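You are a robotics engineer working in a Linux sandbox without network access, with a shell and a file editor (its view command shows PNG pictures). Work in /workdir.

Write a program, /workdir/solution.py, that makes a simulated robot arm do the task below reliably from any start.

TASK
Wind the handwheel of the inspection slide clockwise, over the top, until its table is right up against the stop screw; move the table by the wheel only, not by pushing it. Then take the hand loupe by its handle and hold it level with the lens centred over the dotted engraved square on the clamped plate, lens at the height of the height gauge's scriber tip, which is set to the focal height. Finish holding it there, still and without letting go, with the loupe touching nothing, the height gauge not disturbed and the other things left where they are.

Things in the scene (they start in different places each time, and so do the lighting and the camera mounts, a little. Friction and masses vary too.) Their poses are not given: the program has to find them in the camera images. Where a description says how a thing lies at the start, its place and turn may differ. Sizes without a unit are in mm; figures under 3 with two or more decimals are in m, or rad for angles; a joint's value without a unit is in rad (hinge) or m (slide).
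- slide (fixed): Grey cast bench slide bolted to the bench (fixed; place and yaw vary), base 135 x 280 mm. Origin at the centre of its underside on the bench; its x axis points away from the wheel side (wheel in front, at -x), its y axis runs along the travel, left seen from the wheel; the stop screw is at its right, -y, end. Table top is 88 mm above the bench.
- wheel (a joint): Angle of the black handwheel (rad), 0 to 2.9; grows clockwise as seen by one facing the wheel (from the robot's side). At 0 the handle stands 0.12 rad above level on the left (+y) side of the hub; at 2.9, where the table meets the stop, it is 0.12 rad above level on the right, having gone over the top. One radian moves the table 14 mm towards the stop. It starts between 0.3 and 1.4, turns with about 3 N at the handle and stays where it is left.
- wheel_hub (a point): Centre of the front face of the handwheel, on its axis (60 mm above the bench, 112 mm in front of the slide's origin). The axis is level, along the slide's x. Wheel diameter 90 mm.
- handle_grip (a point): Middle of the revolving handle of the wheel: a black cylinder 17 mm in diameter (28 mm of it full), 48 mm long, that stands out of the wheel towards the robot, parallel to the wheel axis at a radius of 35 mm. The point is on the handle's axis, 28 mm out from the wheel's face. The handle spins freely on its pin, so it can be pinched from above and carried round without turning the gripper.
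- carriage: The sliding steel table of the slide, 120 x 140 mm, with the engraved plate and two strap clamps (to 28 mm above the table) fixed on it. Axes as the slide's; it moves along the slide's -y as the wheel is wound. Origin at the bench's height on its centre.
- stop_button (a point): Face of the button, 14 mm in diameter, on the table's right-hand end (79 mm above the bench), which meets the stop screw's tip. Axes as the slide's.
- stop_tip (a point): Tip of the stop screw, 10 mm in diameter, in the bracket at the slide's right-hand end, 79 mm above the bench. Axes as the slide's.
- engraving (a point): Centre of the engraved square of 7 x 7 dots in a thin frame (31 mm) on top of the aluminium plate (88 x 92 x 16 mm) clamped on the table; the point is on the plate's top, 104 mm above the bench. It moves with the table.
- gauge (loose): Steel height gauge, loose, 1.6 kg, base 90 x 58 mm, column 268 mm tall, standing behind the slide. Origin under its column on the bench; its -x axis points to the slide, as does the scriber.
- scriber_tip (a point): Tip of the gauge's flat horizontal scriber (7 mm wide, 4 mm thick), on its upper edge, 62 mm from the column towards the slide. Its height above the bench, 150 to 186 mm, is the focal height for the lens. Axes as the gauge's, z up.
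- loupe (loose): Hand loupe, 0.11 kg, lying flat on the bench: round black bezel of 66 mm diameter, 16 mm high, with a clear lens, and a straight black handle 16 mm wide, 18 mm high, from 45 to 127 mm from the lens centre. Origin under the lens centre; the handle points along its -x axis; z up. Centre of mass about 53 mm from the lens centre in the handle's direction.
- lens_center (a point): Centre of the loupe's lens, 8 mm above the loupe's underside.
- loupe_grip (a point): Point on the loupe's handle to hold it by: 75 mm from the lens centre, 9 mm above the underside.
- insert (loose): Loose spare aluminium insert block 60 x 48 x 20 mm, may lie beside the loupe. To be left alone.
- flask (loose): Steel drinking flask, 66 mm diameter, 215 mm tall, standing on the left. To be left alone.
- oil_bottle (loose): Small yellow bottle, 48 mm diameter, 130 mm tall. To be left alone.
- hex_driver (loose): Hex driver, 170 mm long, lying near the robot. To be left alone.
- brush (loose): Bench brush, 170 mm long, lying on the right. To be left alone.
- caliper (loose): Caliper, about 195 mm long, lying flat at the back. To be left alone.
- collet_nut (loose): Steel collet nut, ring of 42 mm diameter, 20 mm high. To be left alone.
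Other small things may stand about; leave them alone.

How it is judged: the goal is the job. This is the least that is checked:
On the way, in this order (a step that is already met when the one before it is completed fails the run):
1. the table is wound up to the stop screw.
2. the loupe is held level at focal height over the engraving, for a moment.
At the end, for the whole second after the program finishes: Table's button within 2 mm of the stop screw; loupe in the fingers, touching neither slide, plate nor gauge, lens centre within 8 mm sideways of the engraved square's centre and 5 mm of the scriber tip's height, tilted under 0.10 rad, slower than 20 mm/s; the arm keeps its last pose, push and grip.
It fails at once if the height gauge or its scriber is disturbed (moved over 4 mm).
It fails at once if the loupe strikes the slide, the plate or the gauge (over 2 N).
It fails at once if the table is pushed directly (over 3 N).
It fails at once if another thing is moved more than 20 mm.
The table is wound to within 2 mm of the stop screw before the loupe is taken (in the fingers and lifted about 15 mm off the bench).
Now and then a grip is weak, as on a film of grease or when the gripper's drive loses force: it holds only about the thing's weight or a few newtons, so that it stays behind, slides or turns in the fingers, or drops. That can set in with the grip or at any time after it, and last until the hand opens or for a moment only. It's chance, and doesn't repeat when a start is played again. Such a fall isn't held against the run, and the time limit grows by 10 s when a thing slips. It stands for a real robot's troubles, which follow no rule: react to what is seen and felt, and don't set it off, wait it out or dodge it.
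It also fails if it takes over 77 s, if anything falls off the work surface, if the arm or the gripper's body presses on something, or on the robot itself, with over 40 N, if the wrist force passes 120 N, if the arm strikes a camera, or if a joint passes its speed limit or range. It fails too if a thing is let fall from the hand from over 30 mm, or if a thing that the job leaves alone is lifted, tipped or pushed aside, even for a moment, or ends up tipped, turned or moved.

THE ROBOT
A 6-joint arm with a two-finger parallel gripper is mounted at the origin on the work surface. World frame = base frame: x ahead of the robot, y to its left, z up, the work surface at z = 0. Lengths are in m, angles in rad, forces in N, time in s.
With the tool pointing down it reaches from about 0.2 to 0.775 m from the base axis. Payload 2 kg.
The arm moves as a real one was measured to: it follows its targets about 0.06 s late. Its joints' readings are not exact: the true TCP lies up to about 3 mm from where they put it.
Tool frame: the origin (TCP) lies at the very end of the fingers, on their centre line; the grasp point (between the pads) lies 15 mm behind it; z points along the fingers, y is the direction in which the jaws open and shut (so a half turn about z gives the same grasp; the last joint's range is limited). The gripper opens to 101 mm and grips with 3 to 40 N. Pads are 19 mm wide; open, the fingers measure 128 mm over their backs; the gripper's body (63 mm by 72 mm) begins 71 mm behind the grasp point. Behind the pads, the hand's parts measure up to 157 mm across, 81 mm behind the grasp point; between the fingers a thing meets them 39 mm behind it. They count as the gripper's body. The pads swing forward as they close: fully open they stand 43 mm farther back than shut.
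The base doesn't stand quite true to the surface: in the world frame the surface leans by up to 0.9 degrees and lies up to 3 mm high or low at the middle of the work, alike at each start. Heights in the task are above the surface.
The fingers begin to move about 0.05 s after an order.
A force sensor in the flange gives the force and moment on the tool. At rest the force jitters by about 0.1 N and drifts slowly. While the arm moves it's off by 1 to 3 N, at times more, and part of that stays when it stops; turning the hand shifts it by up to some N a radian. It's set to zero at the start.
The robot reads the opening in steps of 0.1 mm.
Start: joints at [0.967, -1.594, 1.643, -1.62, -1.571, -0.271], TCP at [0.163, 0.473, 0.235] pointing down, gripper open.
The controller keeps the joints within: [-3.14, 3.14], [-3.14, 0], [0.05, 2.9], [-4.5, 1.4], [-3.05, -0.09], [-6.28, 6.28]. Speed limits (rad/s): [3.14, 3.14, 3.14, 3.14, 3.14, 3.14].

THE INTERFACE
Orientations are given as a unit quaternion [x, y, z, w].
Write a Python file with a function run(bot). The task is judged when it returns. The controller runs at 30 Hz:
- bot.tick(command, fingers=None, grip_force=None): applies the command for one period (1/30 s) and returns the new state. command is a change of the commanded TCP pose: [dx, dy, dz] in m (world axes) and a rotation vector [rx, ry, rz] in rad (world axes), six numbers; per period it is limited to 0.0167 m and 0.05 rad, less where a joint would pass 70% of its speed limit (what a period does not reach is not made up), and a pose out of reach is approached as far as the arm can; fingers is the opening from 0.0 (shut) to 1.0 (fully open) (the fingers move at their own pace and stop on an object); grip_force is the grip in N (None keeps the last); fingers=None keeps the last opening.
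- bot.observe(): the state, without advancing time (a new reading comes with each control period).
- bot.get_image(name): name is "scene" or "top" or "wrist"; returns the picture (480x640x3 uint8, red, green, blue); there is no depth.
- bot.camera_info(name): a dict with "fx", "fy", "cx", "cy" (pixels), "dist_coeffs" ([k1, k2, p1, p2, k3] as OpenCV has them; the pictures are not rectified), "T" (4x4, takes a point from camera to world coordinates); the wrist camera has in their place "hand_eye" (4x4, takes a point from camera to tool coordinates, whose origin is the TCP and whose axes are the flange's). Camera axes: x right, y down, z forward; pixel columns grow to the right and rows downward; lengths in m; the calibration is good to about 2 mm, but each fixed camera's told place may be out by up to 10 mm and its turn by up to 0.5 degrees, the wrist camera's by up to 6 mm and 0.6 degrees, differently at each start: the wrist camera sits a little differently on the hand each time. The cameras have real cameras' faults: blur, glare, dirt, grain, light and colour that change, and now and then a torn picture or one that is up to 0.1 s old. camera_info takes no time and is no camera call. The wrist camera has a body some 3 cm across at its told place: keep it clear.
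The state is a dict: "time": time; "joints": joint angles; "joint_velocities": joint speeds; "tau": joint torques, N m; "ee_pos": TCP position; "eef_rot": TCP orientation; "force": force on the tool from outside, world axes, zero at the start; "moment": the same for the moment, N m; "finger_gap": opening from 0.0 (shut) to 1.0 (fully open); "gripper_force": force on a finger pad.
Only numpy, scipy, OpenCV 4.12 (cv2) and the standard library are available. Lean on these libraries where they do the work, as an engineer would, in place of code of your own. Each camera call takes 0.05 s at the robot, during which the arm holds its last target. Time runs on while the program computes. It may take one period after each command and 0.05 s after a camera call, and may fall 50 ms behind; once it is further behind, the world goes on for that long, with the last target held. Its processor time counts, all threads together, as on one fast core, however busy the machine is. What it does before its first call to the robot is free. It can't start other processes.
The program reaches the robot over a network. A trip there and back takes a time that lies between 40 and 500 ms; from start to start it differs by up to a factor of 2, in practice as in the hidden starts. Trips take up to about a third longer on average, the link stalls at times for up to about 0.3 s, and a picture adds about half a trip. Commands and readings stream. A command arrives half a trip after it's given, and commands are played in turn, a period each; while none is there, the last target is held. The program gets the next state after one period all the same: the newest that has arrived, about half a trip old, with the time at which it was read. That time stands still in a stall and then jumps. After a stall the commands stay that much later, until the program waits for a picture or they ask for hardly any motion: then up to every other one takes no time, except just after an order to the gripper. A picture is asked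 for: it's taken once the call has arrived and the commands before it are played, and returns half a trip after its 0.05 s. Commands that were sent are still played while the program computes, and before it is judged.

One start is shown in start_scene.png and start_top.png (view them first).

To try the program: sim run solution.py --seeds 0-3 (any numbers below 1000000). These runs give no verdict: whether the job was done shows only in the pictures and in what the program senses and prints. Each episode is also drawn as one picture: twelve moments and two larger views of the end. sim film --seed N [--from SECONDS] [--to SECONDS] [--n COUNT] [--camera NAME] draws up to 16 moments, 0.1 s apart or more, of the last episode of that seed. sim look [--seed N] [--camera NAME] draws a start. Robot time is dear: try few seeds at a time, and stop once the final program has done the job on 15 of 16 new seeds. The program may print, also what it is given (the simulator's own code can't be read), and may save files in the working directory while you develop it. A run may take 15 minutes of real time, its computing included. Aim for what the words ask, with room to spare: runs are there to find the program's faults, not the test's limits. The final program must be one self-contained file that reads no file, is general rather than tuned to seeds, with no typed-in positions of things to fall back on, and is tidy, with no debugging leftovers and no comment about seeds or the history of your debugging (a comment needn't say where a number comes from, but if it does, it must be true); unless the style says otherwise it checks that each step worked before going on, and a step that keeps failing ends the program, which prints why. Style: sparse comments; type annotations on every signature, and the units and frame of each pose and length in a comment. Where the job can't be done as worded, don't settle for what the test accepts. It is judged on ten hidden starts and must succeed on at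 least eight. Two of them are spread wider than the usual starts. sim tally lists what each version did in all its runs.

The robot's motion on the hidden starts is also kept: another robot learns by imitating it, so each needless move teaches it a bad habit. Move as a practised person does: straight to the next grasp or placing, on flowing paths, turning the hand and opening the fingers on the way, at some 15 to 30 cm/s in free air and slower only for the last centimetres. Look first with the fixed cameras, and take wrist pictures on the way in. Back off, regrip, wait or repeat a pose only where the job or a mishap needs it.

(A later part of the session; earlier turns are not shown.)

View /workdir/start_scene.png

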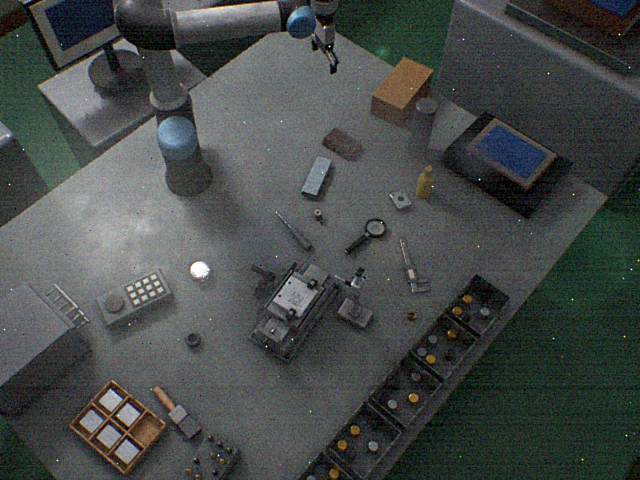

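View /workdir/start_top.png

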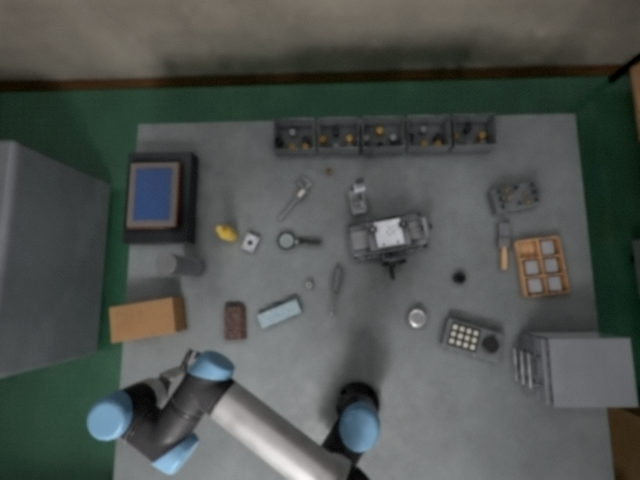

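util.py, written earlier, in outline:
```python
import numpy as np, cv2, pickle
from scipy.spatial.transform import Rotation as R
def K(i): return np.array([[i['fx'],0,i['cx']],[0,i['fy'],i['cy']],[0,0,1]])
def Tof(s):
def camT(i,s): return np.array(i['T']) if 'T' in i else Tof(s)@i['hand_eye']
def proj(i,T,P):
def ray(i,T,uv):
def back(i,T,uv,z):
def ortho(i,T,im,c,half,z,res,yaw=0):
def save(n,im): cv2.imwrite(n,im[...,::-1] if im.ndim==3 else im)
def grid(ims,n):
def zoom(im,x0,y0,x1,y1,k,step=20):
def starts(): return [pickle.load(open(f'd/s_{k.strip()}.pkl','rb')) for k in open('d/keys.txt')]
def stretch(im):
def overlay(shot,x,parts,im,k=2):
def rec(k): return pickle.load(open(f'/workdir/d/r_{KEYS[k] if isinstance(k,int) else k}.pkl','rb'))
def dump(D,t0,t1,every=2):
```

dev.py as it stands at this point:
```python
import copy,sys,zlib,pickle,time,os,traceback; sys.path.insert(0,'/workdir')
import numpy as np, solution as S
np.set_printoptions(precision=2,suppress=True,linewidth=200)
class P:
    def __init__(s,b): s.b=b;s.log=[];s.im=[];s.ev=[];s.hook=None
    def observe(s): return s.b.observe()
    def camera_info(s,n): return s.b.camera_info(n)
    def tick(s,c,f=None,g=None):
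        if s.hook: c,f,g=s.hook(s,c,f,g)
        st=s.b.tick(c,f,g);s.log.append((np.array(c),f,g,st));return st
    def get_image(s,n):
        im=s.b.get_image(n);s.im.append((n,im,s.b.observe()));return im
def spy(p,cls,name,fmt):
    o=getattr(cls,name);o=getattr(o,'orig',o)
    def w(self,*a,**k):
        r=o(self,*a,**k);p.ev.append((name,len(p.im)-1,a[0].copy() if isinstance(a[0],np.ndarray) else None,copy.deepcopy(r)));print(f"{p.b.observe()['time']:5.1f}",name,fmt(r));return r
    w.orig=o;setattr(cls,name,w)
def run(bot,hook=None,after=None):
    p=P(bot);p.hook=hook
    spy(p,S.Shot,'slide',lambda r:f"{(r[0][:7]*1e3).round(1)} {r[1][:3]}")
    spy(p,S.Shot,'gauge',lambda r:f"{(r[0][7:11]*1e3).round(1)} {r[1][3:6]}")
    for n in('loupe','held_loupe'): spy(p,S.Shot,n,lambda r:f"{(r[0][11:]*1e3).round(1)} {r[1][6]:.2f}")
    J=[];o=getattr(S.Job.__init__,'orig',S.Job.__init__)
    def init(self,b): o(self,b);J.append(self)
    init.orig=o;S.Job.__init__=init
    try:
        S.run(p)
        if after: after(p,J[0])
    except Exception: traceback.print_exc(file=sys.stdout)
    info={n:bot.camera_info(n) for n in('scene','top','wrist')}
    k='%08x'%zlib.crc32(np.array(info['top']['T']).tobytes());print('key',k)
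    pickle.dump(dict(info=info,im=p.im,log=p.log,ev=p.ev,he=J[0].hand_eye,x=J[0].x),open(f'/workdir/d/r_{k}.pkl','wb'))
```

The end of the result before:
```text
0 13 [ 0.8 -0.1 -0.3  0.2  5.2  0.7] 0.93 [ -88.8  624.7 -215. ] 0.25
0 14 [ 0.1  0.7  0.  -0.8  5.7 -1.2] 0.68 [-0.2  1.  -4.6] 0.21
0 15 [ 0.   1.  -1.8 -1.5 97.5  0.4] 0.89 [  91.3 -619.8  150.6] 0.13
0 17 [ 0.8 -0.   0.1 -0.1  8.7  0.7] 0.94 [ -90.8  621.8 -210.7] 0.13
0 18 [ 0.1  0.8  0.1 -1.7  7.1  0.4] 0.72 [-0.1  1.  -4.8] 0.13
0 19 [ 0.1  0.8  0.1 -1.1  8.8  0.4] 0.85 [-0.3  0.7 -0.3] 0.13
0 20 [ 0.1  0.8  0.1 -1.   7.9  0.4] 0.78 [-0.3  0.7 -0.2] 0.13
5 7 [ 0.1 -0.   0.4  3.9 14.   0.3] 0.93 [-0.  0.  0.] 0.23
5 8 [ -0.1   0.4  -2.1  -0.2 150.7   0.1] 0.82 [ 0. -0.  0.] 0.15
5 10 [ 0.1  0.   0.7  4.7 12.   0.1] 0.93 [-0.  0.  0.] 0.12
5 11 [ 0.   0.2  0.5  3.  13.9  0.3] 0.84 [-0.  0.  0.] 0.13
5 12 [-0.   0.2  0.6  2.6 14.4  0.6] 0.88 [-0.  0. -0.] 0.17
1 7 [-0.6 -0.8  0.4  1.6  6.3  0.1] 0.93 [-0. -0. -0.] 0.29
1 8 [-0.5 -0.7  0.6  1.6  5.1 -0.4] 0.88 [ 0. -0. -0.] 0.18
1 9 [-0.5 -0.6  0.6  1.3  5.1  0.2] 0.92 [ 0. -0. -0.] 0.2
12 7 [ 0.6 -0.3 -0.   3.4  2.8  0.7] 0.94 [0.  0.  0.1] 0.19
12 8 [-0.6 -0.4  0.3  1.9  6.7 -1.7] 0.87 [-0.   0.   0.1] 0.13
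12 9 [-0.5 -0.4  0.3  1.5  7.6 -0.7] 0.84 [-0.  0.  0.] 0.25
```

```bash
cd /workdir; python3 - <<'E'
s=open('dev.py').read()
s=s.replace("    spy(p,S.Shot,'gauge'","    spy(p,S.Shot,'gauge'").replace('''f"{(r[0][11:]*1e3).round(1)} {r[1][6]:.2f}")''','''f"{(r[0][11:]*1e3).round(1)} {r[1][6]:.2f}")''')
s=s.replace("    info={n:","""    last=None;o=[]
    for c,f,g,st in p.log:
        v=st['gripper_force']
        if f==0 and last is not None and last>2 and (v<last-4): o.append(f"{st['time']:.1f}s {last:.0f}->{v:.0f}N")
        last=v if f==0 else None
    if o: print('GRIP DROPS',o)
    info={n:""")
open('dev.py','w').write(s)
E
sim run dev.py --seeds 2,3,4,6,7,8 | grep -v "printed:\|drawn"
```

```text
seed 2: ran (22.7 s, 0.91 s of it while the program computed)
  peaks (forces smoothed over 0.04 s; joint_speed as a share of its limit): {'wrist_N': 16.66, 'joint_speed': 0.43}
      4.4 slide [ 619.7 -205.9    0.1  -65.4   -4.7    4.4  790.6] [0.75 0.89 0.95]
      4.7 gauge [ 144.2   43.7 -186.6  174.6] [0.48 1.   0.67]
      7.1 slide [ 619.9 -206.3    2.   -66.5   -7.     2.4  799.6] [0.71 0.94 0.93]
     10.2 slide [ 617.5 -236.3    3.   -65.6   -7.3    1.6 2904.9] [0.67 0.78 1.  ]
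     14.3 loupe [ 475.5  270.1    7.6 3286.5    0.     0. ] 0.81
     16.5 held_loupe [  476.1   269.9    32.8 -2993.1     1.4     1.5] 0.94
     20.1 held_loupe [  585.4  -179.6   241.7 -1062.8     4.3     0.1] 0.78
     20.1 slide [ 619.2 -234.1    1.3  -64.4   -8.    -0.7 2907.6] [0.82 0.79 1.  ]
     21.3 held_loupe [  587.   -176.9   177.4 -1062.4     5.1     0.5] 0.82
     21.3 slide [ 618.7 -234.6    1.7  -64.5   -8.1   -1.9 2911.4] [0.87 0.78 1.  ]
    Holding the lens over the engraving, 174.6 mm above the bench.
    key 89711c66
seed 3: ran (21.56 s, 0.97 s of it while the program computed)
  peaks (forces smoothed over 0.04 s; joint_speed as a share of its limit): {'wrist_N': 15.69, 'joint_speed': 0.33}
      4.0 slide [ 584.9 -105.    -0.4  100.6   -0.7    2.   439.2] [0.54 0.91 0.95]
      4.2 gauge [149.6  37.2 -38.7 166.6] [0.5  0.97 0.67]
      6.5 slide [ 585.5 -104.2    1.3   99.4   -2.7    3.3  451.1] [0.72 0.85 0.95]
      9.9 slide [ 589.2 -139.2    2.5   98.7   -6.8    6.7 2904.8] [0.73 0.57 0.96]
     13.3 loupe [ 413.6  429.5    7.  5459.9    0.     0. ] 0.79
     15.6 held_loupe [ 414.   429.4   32.  -827.    15.3    1. ] 0.94
     18.9 held_loupe [ 544.3  -92.8  243.2 -825.8   15.7   -0.4] 0.88
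     18.9 slide [ 590.1 -135.3    0.6  101.2   -7.     6.4 2904.8] [0.74 0.74 1.  ]
     20.1 held_loupe [ 545.2  -88.9  169.2 -826.1   15.4   -0.2] 0.87
     20.2 slide [ 589.8 -136.3    0.9  101.6   -7.2    4.5 2905.4] [0.78 0.74 1.  ]
    Holding the lens over the engraving, 166.6 mm above the bench.
    key 07002a66
seed 4: ran (20.42 s, 0.98 s of it while the program computed)
  peaks (forces smoothed over 0.04 s; joint_speed as a share of its limit): {'wrist_N': 15.96, 'joint_speed': 0.32}
      4.0 slide [ 620.6 -113.8   -0.4   27.1   -3.8    0.   816.8] [0.68 0.88 0.95]
      4.3 gauge [ 145.8   33.4 -168.7  163.4] [0.42 0.97 0.71]
      6.6 slide [ 620.1 -112.3    0.9   26.8   -2.     0.3  830. ] [0.71 0.9  0.91]
      9.8 slide [ 621.  -142.2    2.2   25.2   -3.3    4.  2909.2] [0.71 0.74 1.  ]
     12.8 loupe [ 591.8  299.     7.8 5411.2    0.     0. ] 0.85
     14.9 held_loupe [ 592.2  298.8   32.8 -872.1   15.7   -0.5] 0.93
     17.8 held_loupe [ 578.7  -93.5  242.  -872.    15.2   -1.1] 0.79
     17.8 slide [ 621.4 -138.6    0.3   28.5   -3.     3.5 2914.3] [0.82 0.77 1.  ]
     19.0 held_loupe [ 579.1  -89.7  165.9 -872.9   14.9   -0.6] 0.87
     19.0 slide [ 621.3 -139.5    0.8   28.5   -3.1    4.8 2916.9] [0.79 0.74 1.  ]
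    Holding the lens over the engraving, 163.4 mm above the bench.
    key 5744fa33
seed 6: ran (23.29 s, 1.08 s of it while the program computed)
  peaks (forces smoothed over 0.04 s; joint_speed as a share of its limit): {'wrist_N': 15.49, 'joint_speed': 0.29}
      4.5 slide [ 604.7 -205.6   -0.   -50.7   -5.7    4.   420.2] [0.51 0.86 0.97]
      4.8 gauge [150.9  74.7 -65.4 174.2] [0.49 0.97 0.71]
      7.2 slide [ 603.6 -205.5    1.9  -50.4   -4.4    0.3  432.7] [0.72 0.91 0.98]
     10.5 slide [ 601.8 -240.4    3.2  -50.6   -7.2    2.8 2902.6] [0.76 0.58 0.97]
     14.2 loupe [467.4 422.1   7.5  48.5   0.    0. ] 0.69
     16.7 held_loupe [467.  422.   32.1  50.6  11.    0.1] 0.96
     20.6 held_loupe [ 531.5 -253.2  242.    52.3   10.6    0.2] 0.89
     20.6 slide [ 602.1 -239.7    1.6  -49.3   -6.1   -2.1 2910.1] [0.68 0.89 0.  ]
     21.8 held_loupe [ 532.  -251.6  177.8   51.3   14.4    1.1] 0.86
     21.9 slide [ 601.7 -240.     1.7  -49.7   -5.4   -1.4 2912.3] [0.72 0.85 0.  ]
    Holding the lens over the engraving, 174.2 mm above the bench.
    key 943d2d43
seed 7: ran (20.88 s, 1.12 s of it while the program computed)
  peaks (forces smoothed over 0.04 s; joint_speed as a share of its limit): {'wrist_N': 17.08, 'joint_speed': 0.3}
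      4.3 slide [ 607.2 -154.3   -0.2 -107.9   -6.9    2.8  804.2] [0.62 0.87 0.93]
      4.5 gauge [141.3  93.  132.8 177.5] [0.49 0.83 0.61]
      6.9 slide [ 605.9 -153.     1.4 -107.8   -2.8   -0.2  813.9] [0.74 0.91 0.91]
     10.1 slide [ 602.7 -182.6    2.3 -106.8   -2.7    1.3 2910.4] [0.65 0.61 1.  ]
     13.0 loupe [387.9 195.8   8.7 105.7   0.    0. ] 0.87
     15.2 held_loupe [387.2 195.8  33.9 106.9  21.4   0.6] 0.82
     18.1 held_loupe [ 533.1 -199.6  240.6  107.     6.5    0.2] 0.84
     18.1 slide [ 602.8 -182.1    1.3 -106.2   -4.3   -0.9 2895.9] [0.74 0.83 0.47]
     19.4 held_loupe [ 532.8 -198.6  180.5  106.1    9.3   -0.5] 0.84
     19.5 slide [ 602.6 -182.4    1.4 -106.3   -4.2   -2.  2904.3] [0.76 0.78 0.  ]
    Holding the lens over the engraving, 177.5 mm above the bench.
    key ff98003d
seed 8: ran (21.47 s, 1.03 s of it while the program computed)
  peaks (forces smoothed over 0.04 s; joint_speed as a share of its limit): {'wrist_N': 13.83, 'joint_speed': 0.29}
      4.2 slide [ 544.3 -179.7   -0.5  115.2   -6.4    1.5  816.8] [0.6  0.87 0.9 ]
      4.4 gauge [149.2  57.2 -49.6 152.9] [0.51 1.   0.67]
      6.8 slide [ 543.6 -180.     1.9  114.7   -7.1   -2.5  822.7] [0.75 0.86 0.86]
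      9.9 slide [ 546.3 -209.3    2.9  115.3   -7.5   -2.5 2908.4] [0.7  0.73 0.91]
     13.3 loupe [ 526.6  331.9    7.9 5688.4    0.     0. ] 0.76
     15.5 held_loupe [ 526.2  332.1   32.7 -593.8   11.9   -0.6] 0.92
     18.7 held_loupe [ 490.3 -174.4  240.4 -595.8   12.9   -1.1] 0.73
     18.8 slide [ 547.1 -207.2    1.3  116.2   -5.2   -3.  2910.4] [0.74 0.78 0.97]
     20.0 held_loupe [ 491.2 -172.1  156.2 -596.    11.5   -0.4] 0.85
     20.1 slide [ 546.7 -207.6    1.7  116.6   -5.6   -1.4 2912.4] [0.69 0.7  0.94]
    Holding the lens over the engraving, 152.9 mm above the bench.
    key 783915f4
6 run
```

```bash
cd /workdir; cat > faults.py <<'E'
import sys; sys.path.insert(0,'/workdir')
import dev,numpy as np
def make(wind=None,loupe=None):
    st={'w':0,'l':0,'wd':False,'ld':False}
    def hook(p,c,f,g):
        if f==0 and g==12 and wind and not st['wd']:
            st['w']+=1
            if st['w']>wind[0]: f=wind[1]
        elif st['w']: st['wd']=True
        if f==0 and g==35 and loupe and not st['ld']:
            st['l']+=1
            if loupe[0]<st['l']<=loupe[0]+loupe[1]: f=loupe[2]/101;g=3
        elif st['l'] and f>0: st['ld']=True
        return c,f,g
    return hook
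E
mk(){ printf "import sys; sys.path.insert(0,'/workdir')\nimport dev,faults\ndef run(bot): dev.run(bot,hook=faults.make($2))\n" > $1; }
mk fa.py "wind=(28,0.6),loupe=(80,2,16.2)"; mk fb.py "loupe=(85,8,15.95)"; mk fc.py "loupe=(68,6,25)"; mk fd.py "loupe=(13,12,20)"
(sim run fa.py --seeds 10; sim run fb.py --seeds 11; sim run fc.py --seeds 13; sim run fd.py --seeds 14) | grep -v "printed:"
```

```text
seed 10: ran (51.12 s, 2.64 s of it while the program computed)
  peaks (forces smoothed over 0.04 s; joint_speed as a share of its limit): {'wrist_N': 13.45, 'joint_speed': 0.3}
      3.8 slide [ 572.3  -45.4   -0.8 -126.9   -2.1    6.3  333.9] [0.52 0.87 0.97]
      4.1 gauge [143.8  55.8  88.4 177.9] [0.63 1.   0.77]
      6.6 slide [ 572.8  -45.5    0.6 -127.9   -3.3    5.3  345.7] [0.65 0.84 0.97]
     10.0 slide [ 570.   -69.4    1.8 -127.    -4.1    4.1 2002.7] [0.72 0.67 0.74]
    The wheel stands at 2.00 rad; taking the handle again.
     11.1 slide [ 570.2  -69.9    1.2 -126.9   -4.4    4.8 2116. ] [0.75 0.86 0.91]
     13.9 slide [ 568.4  -81.9    1.6 -126.5   -4.5    4.3 2906.5] [0.71 0.71 0.96]
     17.1 loupe [ 527.9  214.5    8.8 1827.2    0.     0. ] 0.76
     19.3 held_loupe [ 528.   212.8   33.1 1830.4    3.3    0.9] 0.91
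    The loupe slipped in the fingers; taking it again.
    The loupe is not where it was; looking for it.
     28.5 loupe [ 360.7  245.1    8.4 5074.3    0.     0. ] 0.34
     28.8 loupe [ 360.7  244.9    8.5 5074.9    0.     0. ] 0.32
    The loupe is not where it was; looking for it.
     34.9 loupe [ 694.   273.1    9.6 5395.3    0.     0. ] 0.21
     35.3 loupe [ 694.   273.     9.4 5397.1    0.     0. ] 0.23
    The loupe is not where it was; looking for it.
     41.3 loupe [ 360.8  244.8    9.2 5070.9    0.     0. ] 0.35
     41.6 loupe [ 360.7  244.8    9.  5072.4    0.     0. ] 0.33
    The loupe is not where it was; looking for it.
     46.8 loupe [ 360.8  244.9    8.3 5073.1    0.     0. ] 0.37
     47.1 loupe [ 360.8  244.8    8.9 5072.3    0.     0. ] 0.38
    The loupe is not where it was; looking for it.
    Stopped: cannot take and hold the loupe.
    key 7a4f5eab
seed 10 drawn, picture: /workdir/pics/film_38_10.png
1 run
seed 11: ran (37.79 s, 1.46 s of it while the program computed)
  peaks (forces smoothed over 0.04 s; joint_speed as a share of its limit): {'wrist_N': 66.91, 'joint_speed': 0.46}
      4.2 slide [ 582.5 -118.9   -0.6 -185.9   -7.5    5.4  977. ] [0.57 0.86 0.98]
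      4.4 gauge [ 138.9   93.9 -156.4  183.3] [0.35 0.77 0.51]
      6.8 slide [ 581.  -118.8    1.2 -186.4   -4.8   -1.   983.9] [0.69 0.9  0.93]
      9.8 slide [ 575.7 -145.7    2.2 -186.8   -7.7   -1.4 2903.2] [0.66 0.55 0.97]
     13.8 loupe [ 409.1  278.6    7.7 2970.8    0.     0. ] 0.78
     16.0 held_loupe [  409.9   278.3    32.9 -3305.6     5.      0.2] 0.89
     19.7 held_loupe [  550.4   -85.6   239.6 -1192.4   983.2    -0. ] 0.09
     20.0 held_loupe [  550.4   -85.5   239.7 -1192.5  1008.6    -0.4] 0.09
    The loupe slipped in the fingers; taking it again.
    The loupe is not where it was; looking for it.
     30.1 loupe [416.6 253.6  11.3 -67.8   0.    0. ] 0.87
     32.2 held_loupe [415.8 253.7  34.5 -67.1  -8.8   0.9] 0.88
     35.3 held_loupe [ 504.2 -149.3  237.8  -66.8  -11.8    0.8] 0.89
     35.3 slide [ 576.6 -145.1    1.2 -185.3   -7.3   -0.4 2882.2] [0.72 0.86 0.07]
     36.4 held_loupe [ 505.  -149.   184.7  -67.3  -12.2    0.9] 0.88
     36.4 slide [ 576.3 -145.2    1.5 -185.4   -8.    -0.2 2888.7] [0.69 0.76 0.  ]
    Holding the lens over the engraving, 183.3 mm above the bench.
    GRIP DROPS ['22.9s 41->32N', '23.0s 32->1N']
    key dd9a7e45
seed 11 drawn, picture: /workdir/pics/film_39_11.png
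1 run
seed 13: ran (40.97 s, 1.62 s of it while the program computed)
  peaks (forces smoothed over 0.04 s; joint_speed as a share of its limit): {'wrist_N': 15.93, 'joint_speed': 0.31}
      4.3 slide [ 619.4 -201.4   -0.2   42.1   -8.3    6.3 1262.4] [0.63 0.9  0.93]
      4.5 gauge [147.6  83.9 177.8 183.6] [0.51 1.   0.78]
      7.0 slide [ 619.  -203.1    2.7   41.8   -8.3    0.4 1252. ] [0.55 0.84 0.78]
     10.0 slide [ 619.  -226.7    3.4   41.9   -8.6   -2.7 2911.2] [0.59 0.69 1.  ]
     14.0 loupe [ 527.8  467.4    7.3 5167.     0.     0. ] 0.83
     16.2 held_loupe [  527.7   467.4    32.3 -1115.1     8.2     0.8] 0.94
    The loupe slipped in the fingers; taking it again.
    The loupe is not where it was; looking for it.
     24.4 loupe [ 516.3  286.6   14.9 5358.4    0.     0. ] 0.62
     26.5 held_loupe [ 516.4  285.7   41.3 -928.  -100.8   -2.8] 0.69
    The loupe slipped in the fingers; taking it again.
     28.4 loupe [ 516.   286.7   18.7 5366.3    0.     0. ] 0.68
     30.6 held_loupe [ 516.4  285.8   39.6 -915.2 -136.4   -1. ] 0.88
    The loupe slipped in the fingers; taking it again.
     32.4 loupe [ 516.   286.7   20.  5376.4    0.     0. ] 0.69
     34.6 held_loupe [ 516.3  285.6   40.2 -912.4 -119.    -3.6] 0.74
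    The loupe slipped in the fingers; taking it again.
     36.6 loupe [ 515.7  286.6   20.6 5380.4    0.     0. ] 0.68
     38.8 held_loupe [ 515.9  285.8   39.8 -903.3 -119.8   -1.5] 0.58
    The loupe slipped in the fingers; taking it again.
    Stopped: cannot take and hold the loupe.
    GRIP DROPS ['26.6s 30->13N', '29.8s 31->13N', '30.6s 37->0N', '34.7s 30->2N', '38.8s 30->14N']
    key 0881ba77
seed 13 drawn, picture: /workdir/pics/film_40_13.png
1 run
seed 14: ran (25.38 s, 1.13 s of it while the program computed)
  peaks (forces smoothed over 0.04 s; joint_speed as a share of its limit): {'wrist_N': 15.25, 'joint_speed': 0.28}
      4.1 slide [ 589.7 -196.6    0.1  142.2   -5.     5.   924.9] [0.67 0.85 0.98]
      4.2 gauge [146.   69.4  85.3 166.6] [0.5  1.   0.79]
      6.6 slide [ 590.  -197.7    2.8  141.6   -7.7    2.7  917. ] [0.54 0.8  0.98]
      9.8 slide [ 593.2 -225.9    3.2  141.    -6.8   -0.2 2907.6] [0.54 0.62 0.94]
     13.2 loupe [ 471.7  237.3    8.7 1859.5    0.     0. ] 0.82
     15.3 held_loupe [ 472.3  239.3   32.5 1856.9  316.    -0.3] 0.38
     15.7 held_loupe [ 475.5  239.9   33.3 1850.3  258.6   -0.1] 0.29
    The loupe slipped in the fingers; taking it again.
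     17.0 loupe [ 471.4  237.     8.4 1856.6    0.     0. ] 0.86
     19.2 held_loupe [ 471.6  235.4   33.1 1856.1   -0.5   -0. ] 0.92
     22.7 held_loupe [ 568.1 -301.4  241.5 1139.9    1.1    0.7] 0.88
     22.7 slide [ 594.3 -224.9    2.2  142.8   -5.4   -0.2 2925.1] [0.62 0.8  1.  ]
     23.9 held_loupe [ 569.4 -300.3  169.8 1140.2    0.1    0.6] 0.84
     24.0 slide [ 593.9 -225.4    2.5  143.    -7.1   -0.3 2922.5] [0.61 0.76 0.97]
    Holding the lens over the engraving, 166.6 mm above the bench.
    key 2553f638
seed 14 drawn, picture: /workdir/pics/film_41_14.png
1 run
```

View /workdir/pics/film_38_10.png

```bash
cd /workdir; python3 -c "
from util import *
o=[]
D=rec(11);o+=[stretch(im) for n,im,s in D['im'] if n=='wrist' and 19<s['time']<31][::2]
dump(D,22,24.5,3)
D=rec(13);o+=[stretch(im) for n,im,s in D['im'] if n=='wrist' and 24<s['time']<29][:3]
D=rec(14);o+=[stretch(im) for n,im,s in D['im'] if n=='wrist' and 15<s['time']<16][:1]
save('m.png',grid(o,3))"
```

View /workdir/m.png

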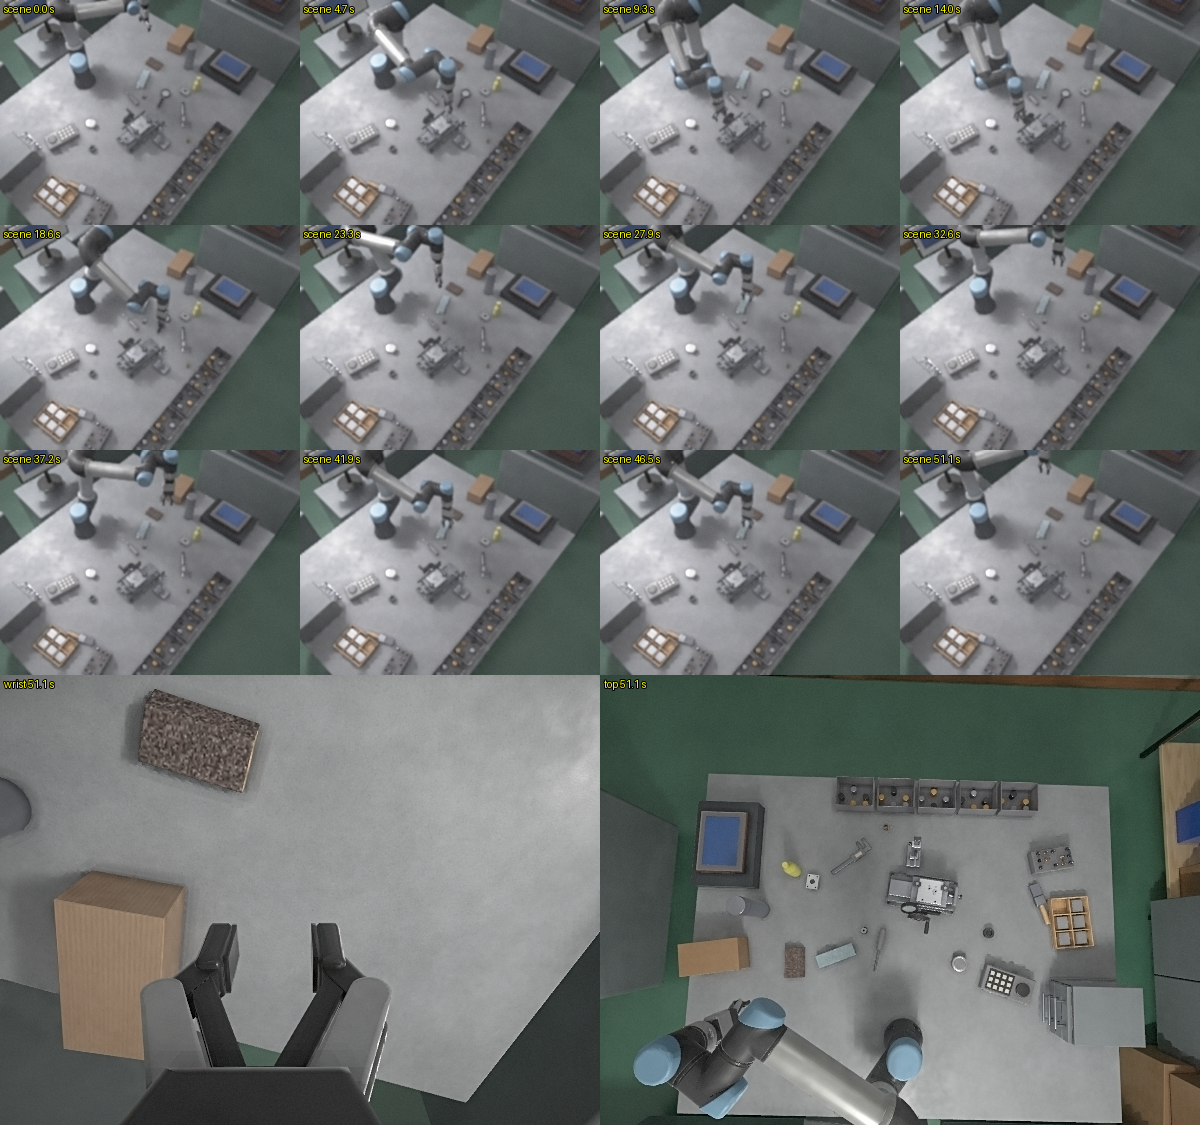

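```text
22.00 [445.8 174.9 235.8] [-2.2  5.6 -0.6] F [ 0.7  2.9 -0.3] M [-0.008  0.016 -0.005] gap 14.5 31.8 0.0
22.11 [438.6 193.1 235.3] [-2.2  5.4 -2. ] F [ 0.6  1.9 -0.1] M [-0.006  0.017 -0.002] gap 14.5 31.8 0.0
22.20 [432.6 208.3 232.5] [-2.   5.1 -3.8] F [1.7 2.  1.5] M [-0.     0.028 -0.01 ] gap 14.5 31.8 0.0
22.29 [426.8 223.  226.1] [-1.8  4.4 -5.6] F [ 2.2  2.4 -1.3] M [ 0.026  0.026 -0.003] gap 14.5 31.8 0.0
22.41 [420.  240.2 211.4] [-1.4  3.5 -7.1] F [ 3.2  2.4 -0.5] M [ 0.067 -0.04  -0.016] gap 14.5 31.8 0.0
22.50 [415.8 250.9 196.4] [-1.   2.6 -8.2] F [3.2 2.  0. ] M [ 0.035  0.019 -0.013] gap 14.5 31.8 0.0
22.61 [411.4 261.8 172.6] [-0.7  1.8 -8.8] F [1.8 1.8 0.2] M [ 0.066  0.048 -0.017] gap 14.5 31.8 0.0
22.71 [408.5 269.1 147.5] [-0.5  1.2 -9.1] F [ 1.5  1.1 -0.8] M [ 0.061  0.035 -0.016] gap 14.5 31.8 0.0
22.80 [406.6 273.7 123.1] [-0.2  0.6 -8.4] F [2.1 1.9 0.3] M [ 0.042  0.046 -0.017] gap 14.5 31.8 0.0
22.90 [408.  278.3  99.7] [-0.   0.  -0.4] F [-11.5   1.1  74.7] M [-0.58   3.474 -0.127] gap 14.5 40.5 0.0
23.00 [404.8 278.7  76.9] [0. 0. 0.] F [ 0.5  2.4 -2.1] M [ 0.025  0.265 -0.007] gap 16.3 0.0 0.36
23.11 [404.5 278.5  72.3] [0. 0. 0.] F [ 2.7  2.1 -0.8] M [ 0.006 -0.016 -0.013] gap 9.4 0.0 0.36
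23.57 [404.6 278.5  71.8] [-0.   0.   0.2] F [2.2 1.8 0.6] M [ 0.003  0.006 -0.016] gap 35.9 0.0 0.36
23.68 [404.6 278.5  72. ] [-0.   0.   1.6] F [2.  1.9 0.2] M [-0.004  0.012 -0.018] gap 35.9 0.0 0.36
23.77 [404.4 278.5  74.1] [-0.1  0.1  3.9] F [ 1.5  2.1 -0.3] M [-0.002 -0.004 -0.02 ] gap 35.9 0.0 0.36
23.88 [404.1 278.6  84.1] [-0.4  0.4  6.2] F [ 1.7  1.8 -0.5] M [-0.004 -0.028 -0.023] gap 35.9 0.0 0.36
23.98 [403.3 279.3  98.6] [-1.1  0.9  8.3] F [ 2.4  1.5 -1.1] M [-0.026 -0.032 -0.012] gap 35.9 0.0 0.36
24.07 [401.  281.3 120.8] [-2.1  1.7  8.9] F [ 3.4  2.1 -1.2] M [-0.034 -0.049 -0.015] gap 35.9 0.0 0.36
24.18 [396.3 285.3 147.1] [-3.   2.4  8.5] F [ 1.8  1.8 -0.8] M [-0.045 -0.047 -0.017] gap 35.9 0.0 0.36
24.27 [388.6 291.5 173.3] [-4.   3.2  7.8] F [ 1.7  0.5 -1.1] M [-0.05  -0.047 -0.01 ] gap 35.9 0.0 0.36
24.38 [378.  300.1 197.6] [-4.9  3.9  6.9] F [ 2.9  2.4 -1.1] M [-0.044 -0.055 -0.011] gap 35.9 0.0 0.36
24.48 [365.6 310.  217.8] [-5.6  4.5  5.9] F [2.8 2.5 0.1] M [-0.07  -0.06  -0.017] gap 35.9 0.0 0.36
```

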